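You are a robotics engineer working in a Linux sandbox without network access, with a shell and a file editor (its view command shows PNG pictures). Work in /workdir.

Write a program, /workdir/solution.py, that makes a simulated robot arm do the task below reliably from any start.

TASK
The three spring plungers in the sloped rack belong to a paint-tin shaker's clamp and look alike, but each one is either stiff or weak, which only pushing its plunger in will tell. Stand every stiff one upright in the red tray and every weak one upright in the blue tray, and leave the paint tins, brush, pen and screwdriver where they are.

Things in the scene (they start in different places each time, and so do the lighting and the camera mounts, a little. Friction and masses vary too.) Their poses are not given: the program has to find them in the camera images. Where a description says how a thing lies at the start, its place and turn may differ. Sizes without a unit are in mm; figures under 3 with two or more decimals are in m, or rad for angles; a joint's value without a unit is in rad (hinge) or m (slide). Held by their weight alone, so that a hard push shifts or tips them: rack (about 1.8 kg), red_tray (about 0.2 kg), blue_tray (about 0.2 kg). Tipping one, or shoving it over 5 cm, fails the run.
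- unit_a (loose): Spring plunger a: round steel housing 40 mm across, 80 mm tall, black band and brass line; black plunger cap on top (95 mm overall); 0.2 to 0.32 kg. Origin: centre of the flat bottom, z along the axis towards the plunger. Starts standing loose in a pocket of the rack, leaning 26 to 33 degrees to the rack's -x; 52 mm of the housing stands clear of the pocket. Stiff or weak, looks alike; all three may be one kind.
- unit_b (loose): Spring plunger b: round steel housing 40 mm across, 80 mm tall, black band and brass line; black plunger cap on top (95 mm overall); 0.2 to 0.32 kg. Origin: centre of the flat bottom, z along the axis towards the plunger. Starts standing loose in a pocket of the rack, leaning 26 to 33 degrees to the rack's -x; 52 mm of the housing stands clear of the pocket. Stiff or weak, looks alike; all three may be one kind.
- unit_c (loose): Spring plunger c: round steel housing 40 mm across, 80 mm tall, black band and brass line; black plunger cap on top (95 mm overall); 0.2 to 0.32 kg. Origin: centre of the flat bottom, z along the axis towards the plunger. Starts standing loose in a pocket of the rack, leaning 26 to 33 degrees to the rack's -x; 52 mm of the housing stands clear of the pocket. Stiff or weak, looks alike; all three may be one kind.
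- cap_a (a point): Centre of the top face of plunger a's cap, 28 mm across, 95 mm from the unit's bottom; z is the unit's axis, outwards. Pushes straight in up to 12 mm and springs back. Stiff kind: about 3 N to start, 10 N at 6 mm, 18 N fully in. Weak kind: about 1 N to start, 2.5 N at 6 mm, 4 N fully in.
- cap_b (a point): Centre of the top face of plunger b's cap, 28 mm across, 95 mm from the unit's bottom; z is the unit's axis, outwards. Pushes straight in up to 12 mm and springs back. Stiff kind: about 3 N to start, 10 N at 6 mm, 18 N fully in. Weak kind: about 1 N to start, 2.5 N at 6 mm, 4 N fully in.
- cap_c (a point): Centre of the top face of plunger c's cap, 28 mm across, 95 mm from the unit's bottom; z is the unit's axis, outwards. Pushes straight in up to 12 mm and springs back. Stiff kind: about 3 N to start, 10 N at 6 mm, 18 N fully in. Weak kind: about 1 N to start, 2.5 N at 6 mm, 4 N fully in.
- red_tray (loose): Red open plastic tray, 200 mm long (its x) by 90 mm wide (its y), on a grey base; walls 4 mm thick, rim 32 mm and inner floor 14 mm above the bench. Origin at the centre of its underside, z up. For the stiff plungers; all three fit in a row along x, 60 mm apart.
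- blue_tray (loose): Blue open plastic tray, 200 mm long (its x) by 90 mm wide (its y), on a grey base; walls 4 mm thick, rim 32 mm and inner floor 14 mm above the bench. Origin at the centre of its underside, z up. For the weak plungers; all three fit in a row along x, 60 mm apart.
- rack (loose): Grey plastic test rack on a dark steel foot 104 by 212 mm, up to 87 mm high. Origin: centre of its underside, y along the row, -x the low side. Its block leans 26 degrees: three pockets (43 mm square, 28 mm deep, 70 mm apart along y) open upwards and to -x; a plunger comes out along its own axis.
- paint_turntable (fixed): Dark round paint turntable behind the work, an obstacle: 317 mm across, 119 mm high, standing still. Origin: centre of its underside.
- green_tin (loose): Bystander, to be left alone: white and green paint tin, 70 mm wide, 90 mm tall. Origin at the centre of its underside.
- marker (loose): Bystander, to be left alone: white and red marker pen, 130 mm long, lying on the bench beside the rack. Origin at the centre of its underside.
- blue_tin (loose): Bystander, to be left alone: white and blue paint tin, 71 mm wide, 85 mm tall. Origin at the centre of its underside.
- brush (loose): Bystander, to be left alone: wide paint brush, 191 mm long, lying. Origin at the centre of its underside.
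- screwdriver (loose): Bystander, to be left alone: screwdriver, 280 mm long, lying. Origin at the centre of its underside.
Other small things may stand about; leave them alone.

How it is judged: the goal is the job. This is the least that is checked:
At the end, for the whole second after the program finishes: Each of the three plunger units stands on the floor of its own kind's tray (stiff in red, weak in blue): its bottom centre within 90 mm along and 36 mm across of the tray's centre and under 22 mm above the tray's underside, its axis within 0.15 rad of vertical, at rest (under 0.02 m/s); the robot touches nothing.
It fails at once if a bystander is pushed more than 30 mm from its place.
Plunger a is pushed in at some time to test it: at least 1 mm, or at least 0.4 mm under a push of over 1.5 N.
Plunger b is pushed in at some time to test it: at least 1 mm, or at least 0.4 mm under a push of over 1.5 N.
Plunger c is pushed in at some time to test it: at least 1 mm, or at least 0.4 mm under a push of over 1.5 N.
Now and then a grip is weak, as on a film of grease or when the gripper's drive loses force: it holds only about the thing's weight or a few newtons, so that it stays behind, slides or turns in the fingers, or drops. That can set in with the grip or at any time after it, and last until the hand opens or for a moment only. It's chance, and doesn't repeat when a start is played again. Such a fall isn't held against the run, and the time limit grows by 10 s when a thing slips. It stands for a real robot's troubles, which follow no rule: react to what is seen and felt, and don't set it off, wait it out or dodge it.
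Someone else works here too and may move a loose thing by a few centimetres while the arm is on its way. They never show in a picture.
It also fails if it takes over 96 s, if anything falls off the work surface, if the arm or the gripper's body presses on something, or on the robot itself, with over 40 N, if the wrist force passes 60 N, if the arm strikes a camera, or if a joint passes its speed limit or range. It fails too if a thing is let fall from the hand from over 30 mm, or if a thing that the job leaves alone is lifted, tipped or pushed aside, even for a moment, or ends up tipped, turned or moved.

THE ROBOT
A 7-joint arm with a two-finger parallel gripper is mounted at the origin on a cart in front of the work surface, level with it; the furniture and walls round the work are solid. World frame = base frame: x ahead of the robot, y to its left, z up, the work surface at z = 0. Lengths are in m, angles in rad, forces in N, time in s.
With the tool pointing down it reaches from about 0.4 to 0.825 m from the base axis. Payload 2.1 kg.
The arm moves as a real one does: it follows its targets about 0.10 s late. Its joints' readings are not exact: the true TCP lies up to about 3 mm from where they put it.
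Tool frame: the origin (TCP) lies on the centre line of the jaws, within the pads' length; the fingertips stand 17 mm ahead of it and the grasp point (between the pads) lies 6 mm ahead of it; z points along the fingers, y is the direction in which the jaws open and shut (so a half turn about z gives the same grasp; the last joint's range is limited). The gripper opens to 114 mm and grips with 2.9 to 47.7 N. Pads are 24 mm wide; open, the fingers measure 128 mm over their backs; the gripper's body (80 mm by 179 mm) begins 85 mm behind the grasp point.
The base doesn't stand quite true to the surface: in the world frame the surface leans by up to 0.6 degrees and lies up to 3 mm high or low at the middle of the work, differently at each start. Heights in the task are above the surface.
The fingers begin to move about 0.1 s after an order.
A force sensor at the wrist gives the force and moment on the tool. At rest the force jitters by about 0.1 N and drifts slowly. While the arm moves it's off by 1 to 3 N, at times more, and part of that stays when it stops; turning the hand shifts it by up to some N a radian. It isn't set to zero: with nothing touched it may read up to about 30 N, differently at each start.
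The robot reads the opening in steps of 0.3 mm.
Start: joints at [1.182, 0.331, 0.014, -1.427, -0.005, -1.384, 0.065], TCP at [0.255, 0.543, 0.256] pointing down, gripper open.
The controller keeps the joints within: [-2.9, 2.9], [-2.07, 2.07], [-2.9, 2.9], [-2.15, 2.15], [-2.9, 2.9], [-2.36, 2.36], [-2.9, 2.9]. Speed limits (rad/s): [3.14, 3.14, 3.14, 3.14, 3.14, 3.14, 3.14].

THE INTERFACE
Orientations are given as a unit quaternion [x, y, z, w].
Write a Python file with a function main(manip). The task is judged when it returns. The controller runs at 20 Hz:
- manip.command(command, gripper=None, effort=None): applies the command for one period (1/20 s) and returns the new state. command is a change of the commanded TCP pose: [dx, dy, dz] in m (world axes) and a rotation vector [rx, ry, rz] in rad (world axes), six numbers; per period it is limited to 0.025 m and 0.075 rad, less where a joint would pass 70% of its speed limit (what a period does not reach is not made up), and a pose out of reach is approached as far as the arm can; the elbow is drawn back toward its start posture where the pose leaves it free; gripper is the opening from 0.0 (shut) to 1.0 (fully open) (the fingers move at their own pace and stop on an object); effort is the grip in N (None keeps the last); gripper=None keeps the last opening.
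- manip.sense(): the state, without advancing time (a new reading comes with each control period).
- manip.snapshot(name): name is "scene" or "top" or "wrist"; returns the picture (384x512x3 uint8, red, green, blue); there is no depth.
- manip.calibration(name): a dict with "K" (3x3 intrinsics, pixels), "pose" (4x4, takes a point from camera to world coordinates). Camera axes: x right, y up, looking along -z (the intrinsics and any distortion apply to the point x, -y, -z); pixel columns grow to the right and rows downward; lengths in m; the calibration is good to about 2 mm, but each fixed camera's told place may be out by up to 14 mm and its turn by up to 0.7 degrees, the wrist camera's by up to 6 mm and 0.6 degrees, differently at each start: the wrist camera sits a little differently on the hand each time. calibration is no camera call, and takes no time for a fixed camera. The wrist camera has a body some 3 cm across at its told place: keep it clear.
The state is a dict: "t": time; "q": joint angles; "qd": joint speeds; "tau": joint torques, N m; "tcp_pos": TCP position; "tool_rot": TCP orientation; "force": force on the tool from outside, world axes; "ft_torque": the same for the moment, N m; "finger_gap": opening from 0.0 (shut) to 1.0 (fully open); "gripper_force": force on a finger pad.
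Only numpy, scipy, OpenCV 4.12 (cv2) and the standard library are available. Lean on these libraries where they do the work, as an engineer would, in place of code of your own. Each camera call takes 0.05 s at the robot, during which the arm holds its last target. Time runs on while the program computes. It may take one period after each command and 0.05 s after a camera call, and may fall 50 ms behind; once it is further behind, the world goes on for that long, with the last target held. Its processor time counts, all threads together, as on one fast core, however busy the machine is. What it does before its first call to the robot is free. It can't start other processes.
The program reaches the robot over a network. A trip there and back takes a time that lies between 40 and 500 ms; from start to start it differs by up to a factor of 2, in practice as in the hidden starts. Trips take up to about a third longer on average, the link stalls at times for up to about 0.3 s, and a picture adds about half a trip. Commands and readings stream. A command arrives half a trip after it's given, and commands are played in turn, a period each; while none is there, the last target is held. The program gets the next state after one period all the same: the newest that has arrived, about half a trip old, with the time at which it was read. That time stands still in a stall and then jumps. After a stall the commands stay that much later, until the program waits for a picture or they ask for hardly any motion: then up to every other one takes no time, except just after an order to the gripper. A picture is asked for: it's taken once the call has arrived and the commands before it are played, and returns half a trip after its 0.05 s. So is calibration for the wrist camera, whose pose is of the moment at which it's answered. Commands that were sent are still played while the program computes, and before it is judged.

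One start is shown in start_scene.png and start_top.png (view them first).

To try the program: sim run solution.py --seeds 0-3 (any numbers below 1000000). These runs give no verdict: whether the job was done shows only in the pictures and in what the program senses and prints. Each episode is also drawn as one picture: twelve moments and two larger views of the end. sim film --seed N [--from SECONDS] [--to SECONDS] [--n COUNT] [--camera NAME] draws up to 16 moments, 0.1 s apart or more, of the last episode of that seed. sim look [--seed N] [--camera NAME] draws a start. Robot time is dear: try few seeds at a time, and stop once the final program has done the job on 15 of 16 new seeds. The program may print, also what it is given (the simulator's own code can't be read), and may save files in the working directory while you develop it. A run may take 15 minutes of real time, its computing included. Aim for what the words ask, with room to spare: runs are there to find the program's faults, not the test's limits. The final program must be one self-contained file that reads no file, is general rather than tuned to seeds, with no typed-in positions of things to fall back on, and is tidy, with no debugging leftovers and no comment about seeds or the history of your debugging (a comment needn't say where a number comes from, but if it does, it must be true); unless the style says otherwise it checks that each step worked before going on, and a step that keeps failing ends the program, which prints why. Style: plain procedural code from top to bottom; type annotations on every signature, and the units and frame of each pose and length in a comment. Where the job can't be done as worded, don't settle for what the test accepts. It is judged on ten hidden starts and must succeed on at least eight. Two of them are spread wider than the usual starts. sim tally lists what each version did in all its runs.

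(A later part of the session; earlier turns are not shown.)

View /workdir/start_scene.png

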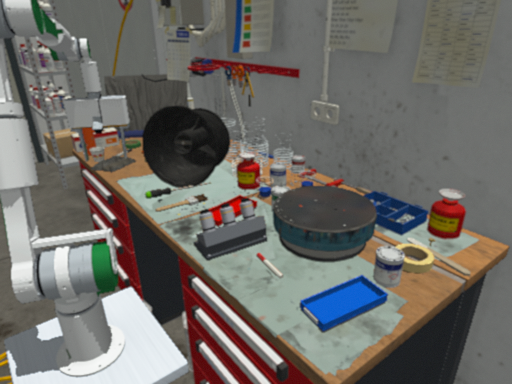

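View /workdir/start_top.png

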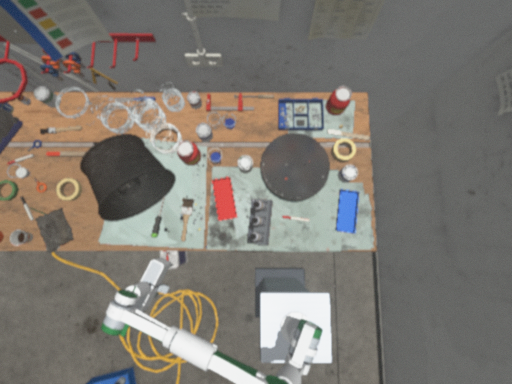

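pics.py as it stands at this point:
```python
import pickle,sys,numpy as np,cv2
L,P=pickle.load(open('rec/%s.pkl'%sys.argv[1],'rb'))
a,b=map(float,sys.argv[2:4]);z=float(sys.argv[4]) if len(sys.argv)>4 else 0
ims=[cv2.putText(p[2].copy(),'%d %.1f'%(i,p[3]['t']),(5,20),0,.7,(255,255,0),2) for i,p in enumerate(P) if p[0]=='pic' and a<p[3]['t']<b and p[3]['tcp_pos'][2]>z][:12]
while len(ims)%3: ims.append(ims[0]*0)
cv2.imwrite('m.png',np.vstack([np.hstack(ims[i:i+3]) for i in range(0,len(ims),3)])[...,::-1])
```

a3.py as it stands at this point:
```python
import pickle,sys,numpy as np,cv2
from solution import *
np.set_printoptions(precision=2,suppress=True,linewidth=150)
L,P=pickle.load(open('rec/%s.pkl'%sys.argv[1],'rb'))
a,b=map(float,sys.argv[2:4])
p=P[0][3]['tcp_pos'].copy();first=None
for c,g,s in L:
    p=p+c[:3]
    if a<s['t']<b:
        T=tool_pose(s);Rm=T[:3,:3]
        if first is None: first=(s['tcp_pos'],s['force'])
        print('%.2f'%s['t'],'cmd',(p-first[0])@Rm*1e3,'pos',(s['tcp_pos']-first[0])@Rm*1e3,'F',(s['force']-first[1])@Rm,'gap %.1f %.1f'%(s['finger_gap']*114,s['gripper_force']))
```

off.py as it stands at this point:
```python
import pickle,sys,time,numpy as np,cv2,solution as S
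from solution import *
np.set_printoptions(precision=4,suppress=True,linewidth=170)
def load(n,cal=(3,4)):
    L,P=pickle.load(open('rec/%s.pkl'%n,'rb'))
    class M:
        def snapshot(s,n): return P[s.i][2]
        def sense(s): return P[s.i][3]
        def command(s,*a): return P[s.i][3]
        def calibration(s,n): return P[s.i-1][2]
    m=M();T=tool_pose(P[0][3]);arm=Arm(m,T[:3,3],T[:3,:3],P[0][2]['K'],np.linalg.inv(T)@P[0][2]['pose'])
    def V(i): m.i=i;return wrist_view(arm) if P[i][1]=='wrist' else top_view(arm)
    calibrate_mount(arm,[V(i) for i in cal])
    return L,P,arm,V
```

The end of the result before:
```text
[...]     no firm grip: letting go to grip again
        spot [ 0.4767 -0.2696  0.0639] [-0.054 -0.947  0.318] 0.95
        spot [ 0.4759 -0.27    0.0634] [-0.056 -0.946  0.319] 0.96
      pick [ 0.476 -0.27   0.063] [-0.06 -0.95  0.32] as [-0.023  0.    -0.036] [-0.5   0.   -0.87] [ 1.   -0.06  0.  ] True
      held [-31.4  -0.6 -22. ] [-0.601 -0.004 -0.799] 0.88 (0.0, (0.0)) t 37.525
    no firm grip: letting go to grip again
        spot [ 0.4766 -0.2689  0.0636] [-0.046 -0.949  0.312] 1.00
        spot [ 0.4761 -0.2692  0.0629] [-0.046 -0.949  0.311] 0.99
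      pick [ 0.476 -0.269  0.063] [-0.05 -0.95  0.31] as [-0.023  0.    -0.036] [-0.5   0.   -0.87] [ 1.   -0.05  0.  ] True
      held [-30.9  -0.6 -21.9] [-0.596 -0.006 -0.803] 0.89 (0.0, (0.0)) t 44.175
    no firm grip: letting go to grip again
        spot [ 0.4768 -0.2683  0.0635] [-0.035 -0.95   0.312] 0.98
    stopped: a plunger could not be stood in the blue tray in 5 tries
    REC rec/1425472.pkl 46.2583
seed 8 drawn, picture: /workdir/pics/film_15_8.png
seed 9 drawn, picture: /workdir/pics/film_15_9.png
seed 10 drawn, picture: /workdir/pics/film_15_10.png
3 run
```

```bash
cd /workdir; python3 pics.py 1517949 14 53; cp m.png m1.png; python3 pics.py 1425472 15 25; cp m.png m2.png; python3 a3.py 1425472 21.3 23.9 | cut -c1-120; sim film --seed 9 --from 14.7 --to 17 --n 12 --camera scene
```

View /workdir/m1.png

View /workdir/m2.png

View /workdir/pics/film_15_9.png

```text
21.34 cmd [ 2.15 -2.17  5.74] pos [0. 0. 0.] F [0. 0. 0.] gap 66.0 0.0
21.39 cmd [ 2.14 -2.16  8.32] pos [0.24 0.19 1.03] F [-0.55 -0.35  0.57] gap 66.0 0.0
21.43 cmd [ 2.13 -2.16 11.32] pos [0.49 0.51 1.48] F [-0.36  0.23  0.91] gap 66.0 0.0
21.48 cmd [ 2.14 -2.16 14.32] pos [0.63 0.69 2.19] F [-0.58  0.45  0.53] gap 66.0 0.0
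21.54 cmd [ 2.14 -2.18 17.31] pos [0.59 0.7  3.83] F [-0.35  0.88  0.68] gap 66.0 0.0
21.59 cmd [ 2.14 -2.19 20.31] pos [0.53 0.54 6.15] F [-0.01 -0.08  0.89] gap 66.0 0.0
21.64 cmd [ 2.14 -2.19 23.31] pos [0.89 0.7  9.07] F [-0.33 -1.16  0.5 ] gap 66.0 0.0
21.69 cmd [ 2.13 -2.18 26.31] pos [ 1.23  0.87 12.13] F [-0.45 -0.24  2.03] gap 66.0 0.0
21.73 cmd [ 2.13 -2.18 29.31] pos [ 1.39  0.95 14.15] F [-1.29  0.66  1.38] gap 66.0 0.0
21.78 cmd [ 2.13 -2.18 32.31] pos [ 1.61  1.04 17.63] F [-1.33  0.15  1.16] gap 66.0 0.0
21.84 cmd [ 2.13 -2.18 35.31] pos [ 1.79  1.13 21.02] F [-0.82  0.68  0.75] gap 66.0 0.0
21.89 cmd [ 2.14 -2.18 38.31] pos [ 1.93  1.19 23.89] F [-0.91 -0.33 -0.77] gap 66.0 0.0
21.93 cmd [ 2.15 -2.19 41.31] pos [ 2.04  1.24 26.25] F [-0.89 -0.2  -0.07] gap 66.0 0.0
21.99 cmd [ 2.17 -2.2  44.31] pos [ 2.2   1.3  29.53] F [-0.9  -0.49 -0.14] gap 66.0 0.0
22.04 cmd [ 2.18 -2.21 47.31] pos [ 2.33  1.35 32.31] F [-0.44 -0.21  0.13] gap 66.0 0.0
22.09 cmd [ 2.2  -2.23 50.3 ] pos [ 2.48  1.39 35.07] F [-0.26 -0.33  0.04] gap 66.0 0.0
22.14 cmd [ 2.23 -2.25 53.3 ] pos [ 2.63  1.44 37.81] F [-0.89  0.58 -0.2 ] gap 66.0 0.0
22.19 cmd [ 2.25 -2.27 56.3 ] pos [ 2.78  1.48 40.54] F [-0.55  0.56  0.22] gap 66.0 0.0
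22.23 cmd [ 2.26 -2.28 59.3 ] pos [ 2.8   1.54 42.48] F [-0.29  0.24  0.84] gap 66.0 0.0
22.29 cmd [ 2.25 -2.27 61.89] pos [ 2.67  1.48 46.67] F [-0.26  1.13 -0.45] gap 66.0 0.0
22.34 cmd [ 2.22 -2.26 63.39] pos [ 2.51  1.42 49.89] F [ 0.47  0.42 -0.88] gap 66.0 0.0
22.39 cmd [ 2.19 -2.24 63.8 ] pos [ 2.38  1.35 53.1 ] F [ 0.4  -0.38  0.8 ] gap 66.0 0.0
22.43 cmd [ 2.17 -2.22 63.81] pos [ 2.32  1.31 55.1 ] F [-0.55  0.13  0.97] gap 66.0 0.0
22.49 cmd [ 2.13 -2.16 63.81] pos [ 2.38  1.32 58.26] F [-0.53  0.19  0.36] gap 66.0 0.0
22.52 cmd [ 2.12 -2.12 63.81] pos [ 2.55  1.47 59.29] F [-0.87  0.13  0.63] gap 66.0 0.0
22.59 cmd [ 2.11 -2.05 63.81] pos [ 3.07  1.96 60.48] F [-0.59 -0.11  0.94] gap 66.0 0.0
22.63 cmd [ 2.08 -2.06 63.81] pos [ 3.41  2.29 60.78] F [-0.3   0.04  0.36] gap 66.0 0.0
22.68 cmd [ 2.11 -2.05 63.81] pos [ 3.19  2.2  60.75] F [-0.67  0.1   0.6 ] gap 66.0 0.0
22.74 cmd [ 2.11 -2.09 63.81] pos [ 2.91  2.05 60.55] F [-0.53  0.35  0.23] gap 66.0 0.0
22.79 cmd [ 2.1  -2.12 63.81] pos [ 2.77  2.01 60.43] F [-0.41  0.09  0.41] gap 65.5 0.0
22.84 cmd [ 2.09 -2.14 63.81] pos [ 2.67  1.96 60.33] F [-0.56 -0.35  0.55] gap 61.5 0.0
22.89 cmd [ 2.09 -2.15 63.81] pos [ 2.55  1.88 60.27] F [-0.39 -0.06  0.45] gap 55.7 0.0
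22.93 cmd [ 2.08 -2.14 63.81] pos [ 2.45  1.71 60.26] F [-0.44 -0.4   0.46] gap 50.3 0.0
22.98 cmd [ 2.08 -2.15 63.81] pos [ 2.32  1.56 60.18] F [-0.12 -0.    0.49] gap 43.6 0.0
23.02 cmd [ 2.07 -2.17 63.81] pos [ 2.28  1.61 60.15] F [0.06 0.08 0.59] gap 39.9 42.0
23.08 cmd [ 2.33 -2.16 63.51] pos [ 2.29  1.6  60.17] F [-0.18  0.06  0.25] gap 39.9 42.0
23.14 cmd [ 3.28 -2.15 62.44] pos [ 2.3   1.62 60.18] F [-0.13 -0.01  0.22] gap 39.9 42.0
23.18 cmd [ 4.9  -2.14 60.59] pos [ 2.3   1.62 60.17] F [-0.03  0.02  0.44] gap 39.9 42.0
23.23 cmd [ 6.78 -2.15 58.44] pos [ 2.28  1.61 60.15] F [-0.08  0.13  0.69] gap 39.9 42.0
23.29 cmd [ 8.65 -2.15 56.3 ] pos [ 2.29  1.56 60.11] F [-0.7   0.64  1.01] gap 39.9 42.0
23.34 cmd [10.53 -2.04 54.16] pos [ 2.41  0.82 59.8 ] F [-3.26  0.69  1.68] gap 39.9 42.0
23.38 cmd [12.38 -1.99 52.02] pos [ 3.17 -0.01 58.72] F [-2.44 -1.1   2.59] gap 39.9 42.0
23.44 cmd [13.98 -1.99 50.18] pos [ 4.81 -0.92 56.46] F [-2.06 -0.55  2.56] gap 39.9 42.0
23.49 cmd [14.86 -2.03 49.13] pos [ 6.7  -1.63 54.23] F [-1.79 -0.28  3.13] gap 39.9 42.0
23.53 cmd [15.13 -2.07 48.83] pos [ 8.23 -1.8  51.95] F [-1.47 -0.54  2.69] gap 39.9 42.0
23.59 cmd [15.2  -2.13 48.8 ] pos [10.3  -1.47 48.73] F [-1.61  0.36  1.8 ] gap 39.9 42.0
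23.64 cmd [15.2  -2.18 48.8 ] pos [12.25 -0.73 46.76] F [-1.97  0.4   1.11] gap 39.9 42.0
23.68 cmd [15.23 -2.19 48.79] pos [13.08 -0.32 45.9 ] F [-1.52  0.72  2.37] gap 39.9 42.0
23.74 cmd [15.26 -2.18 48.78] pos [13.92  0.14 45.16] F [-2.13  0.37  2.52] gap 39.9 42.0
picture: /workdir/pics/part_0_9.png
```

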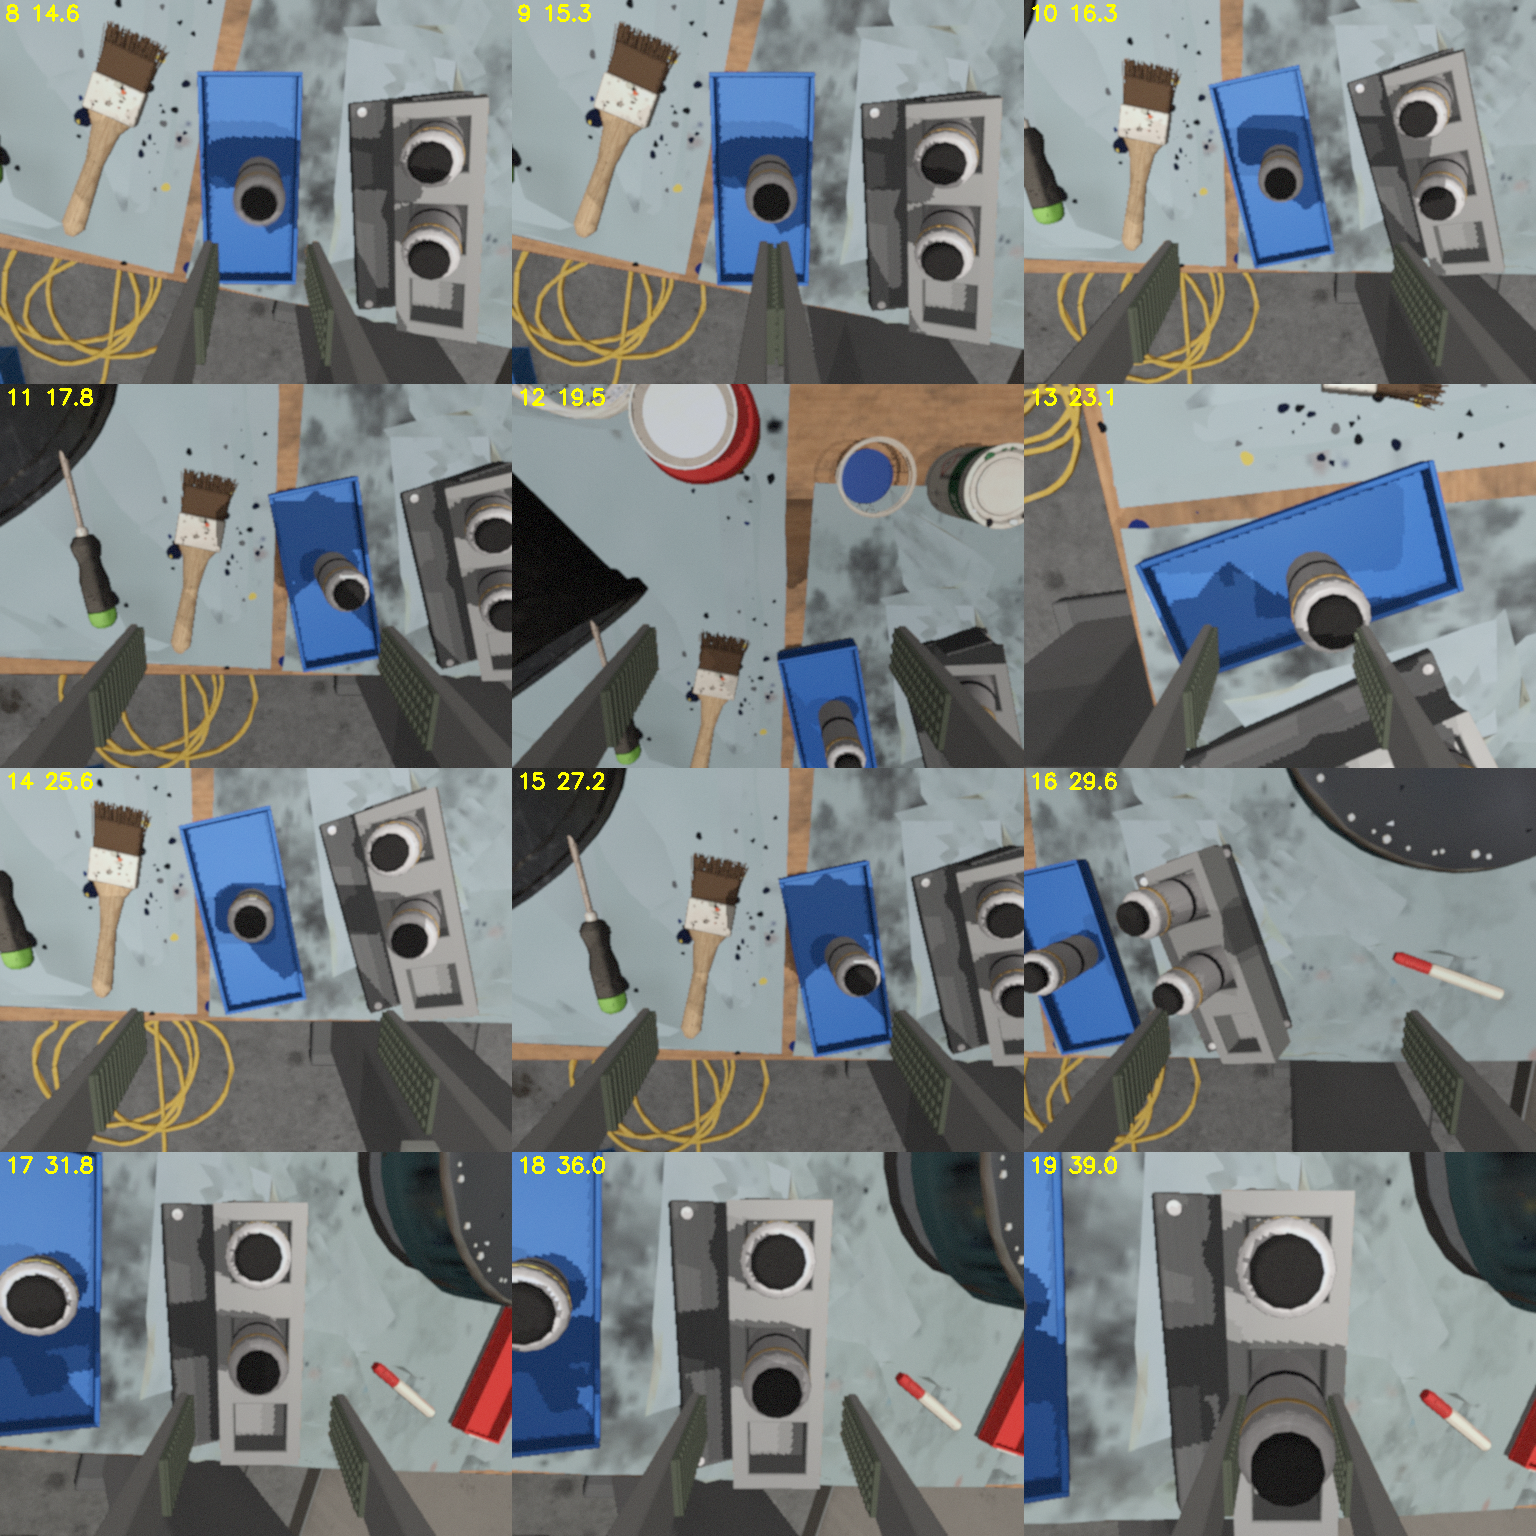

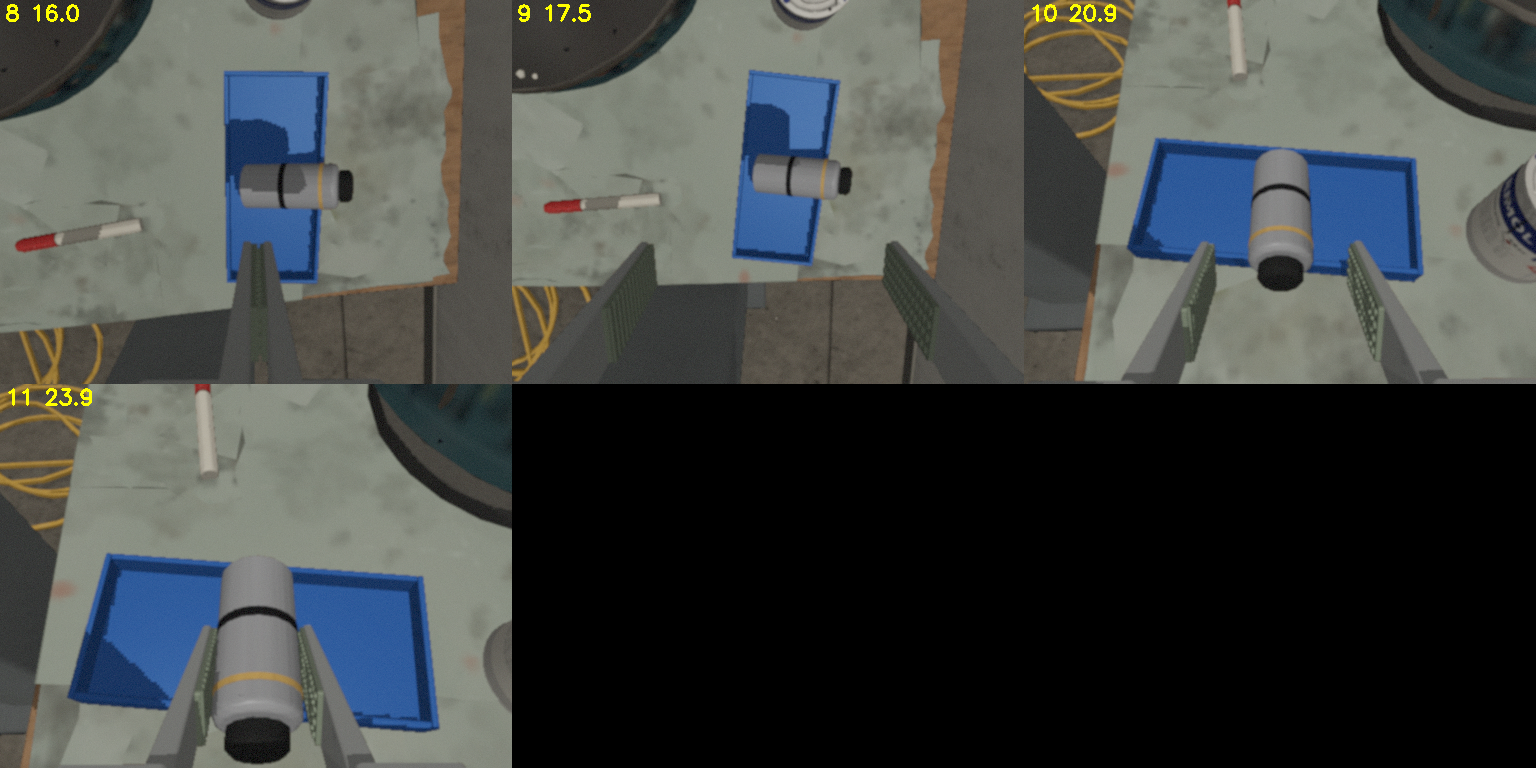

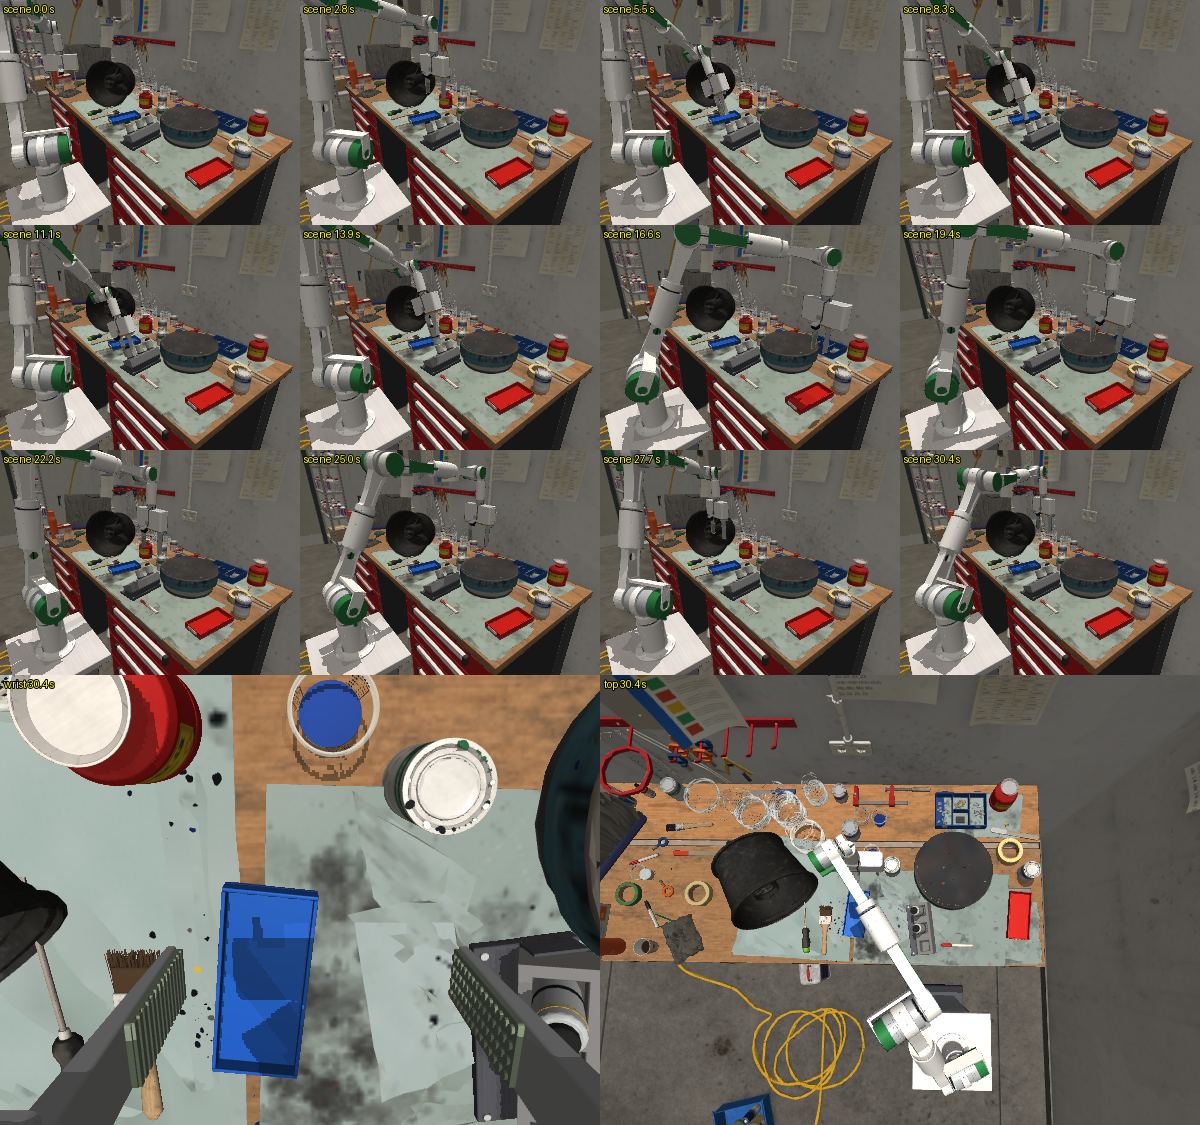

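```bash
cd /workdir; cat > t6.py <<'E'
from off import *
L,P,arm,V=load(1425472)
def draw(i,v,us):
    im=cv2.resize(P[i][2],None,fx=4,fy=4,interpolation=cv2.INTER_CUBIC)
    for u,col in us:
      for d,r in ((.0045,.0137),(.01,.0137),(.0265,.02),(.06,.02),(.095,.02)):
        for p in project(v.lens,v.pose,u.cap-d*u.axis+r*spokes(u.axis,40)): cv2.circle(im,tuple(int(a) for a in p*4+2),2,col,-1)
    return im[500:,700:1350,::-1]
v=V(10);u=find_fallen(v,[],.04);g=transformed(np.linalg.inv(tool_pose(min(L,key=lambda l:abs(l[2]['t']-23.05))[2])),u);print(g)
a=draw(10,v,[(u,(255,0,0))])
arm.manip.i=11;v,h=look_at_hand(arm,g);print(fit_unit(v,transformed(v.tool,g),.02)[1])
cv2.imwrite('m.png',np.hstack([a,draw(11,v,[(transformed(v.tool,g),(255,0,0)),(transformed(v.tool,h),(0,255,0))])]))
E
python3 t6.py
```

View /workdir/m.png

```text
wrist camera shift [ 2.4  3.1 -3.1] mm, contrast 0.051
    fallen [0.96, 0.67, 0.37, 0.34] [(array([ 0.481, -0.271,  0.064]), array([-0.03, -0.95,  0.32]), 0.98), (array([ 0.481, -0.271,  0.064]), array([-0.03, -0.95,  0.32]), 0.98), (array([ 0.481, -0.271,  0.064]), array([-0.03, -0.95,  0.32]), 0.98), (array([ 0.481, -0.271,  0.064]), array([-0.03, -0.95,  0.32]), 0.98)]
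Unit(cap=array([-0.0241, -0.0006, -0.0365]), axis=array([-0.4993, -0.0009, -0.8664]))
  held [-32.2  -0.5 -21.8] [-0.6   -0.001 -0.8  ] 0.91 (0.0, np.float64(0.0)) t 23.9167
0.0
```

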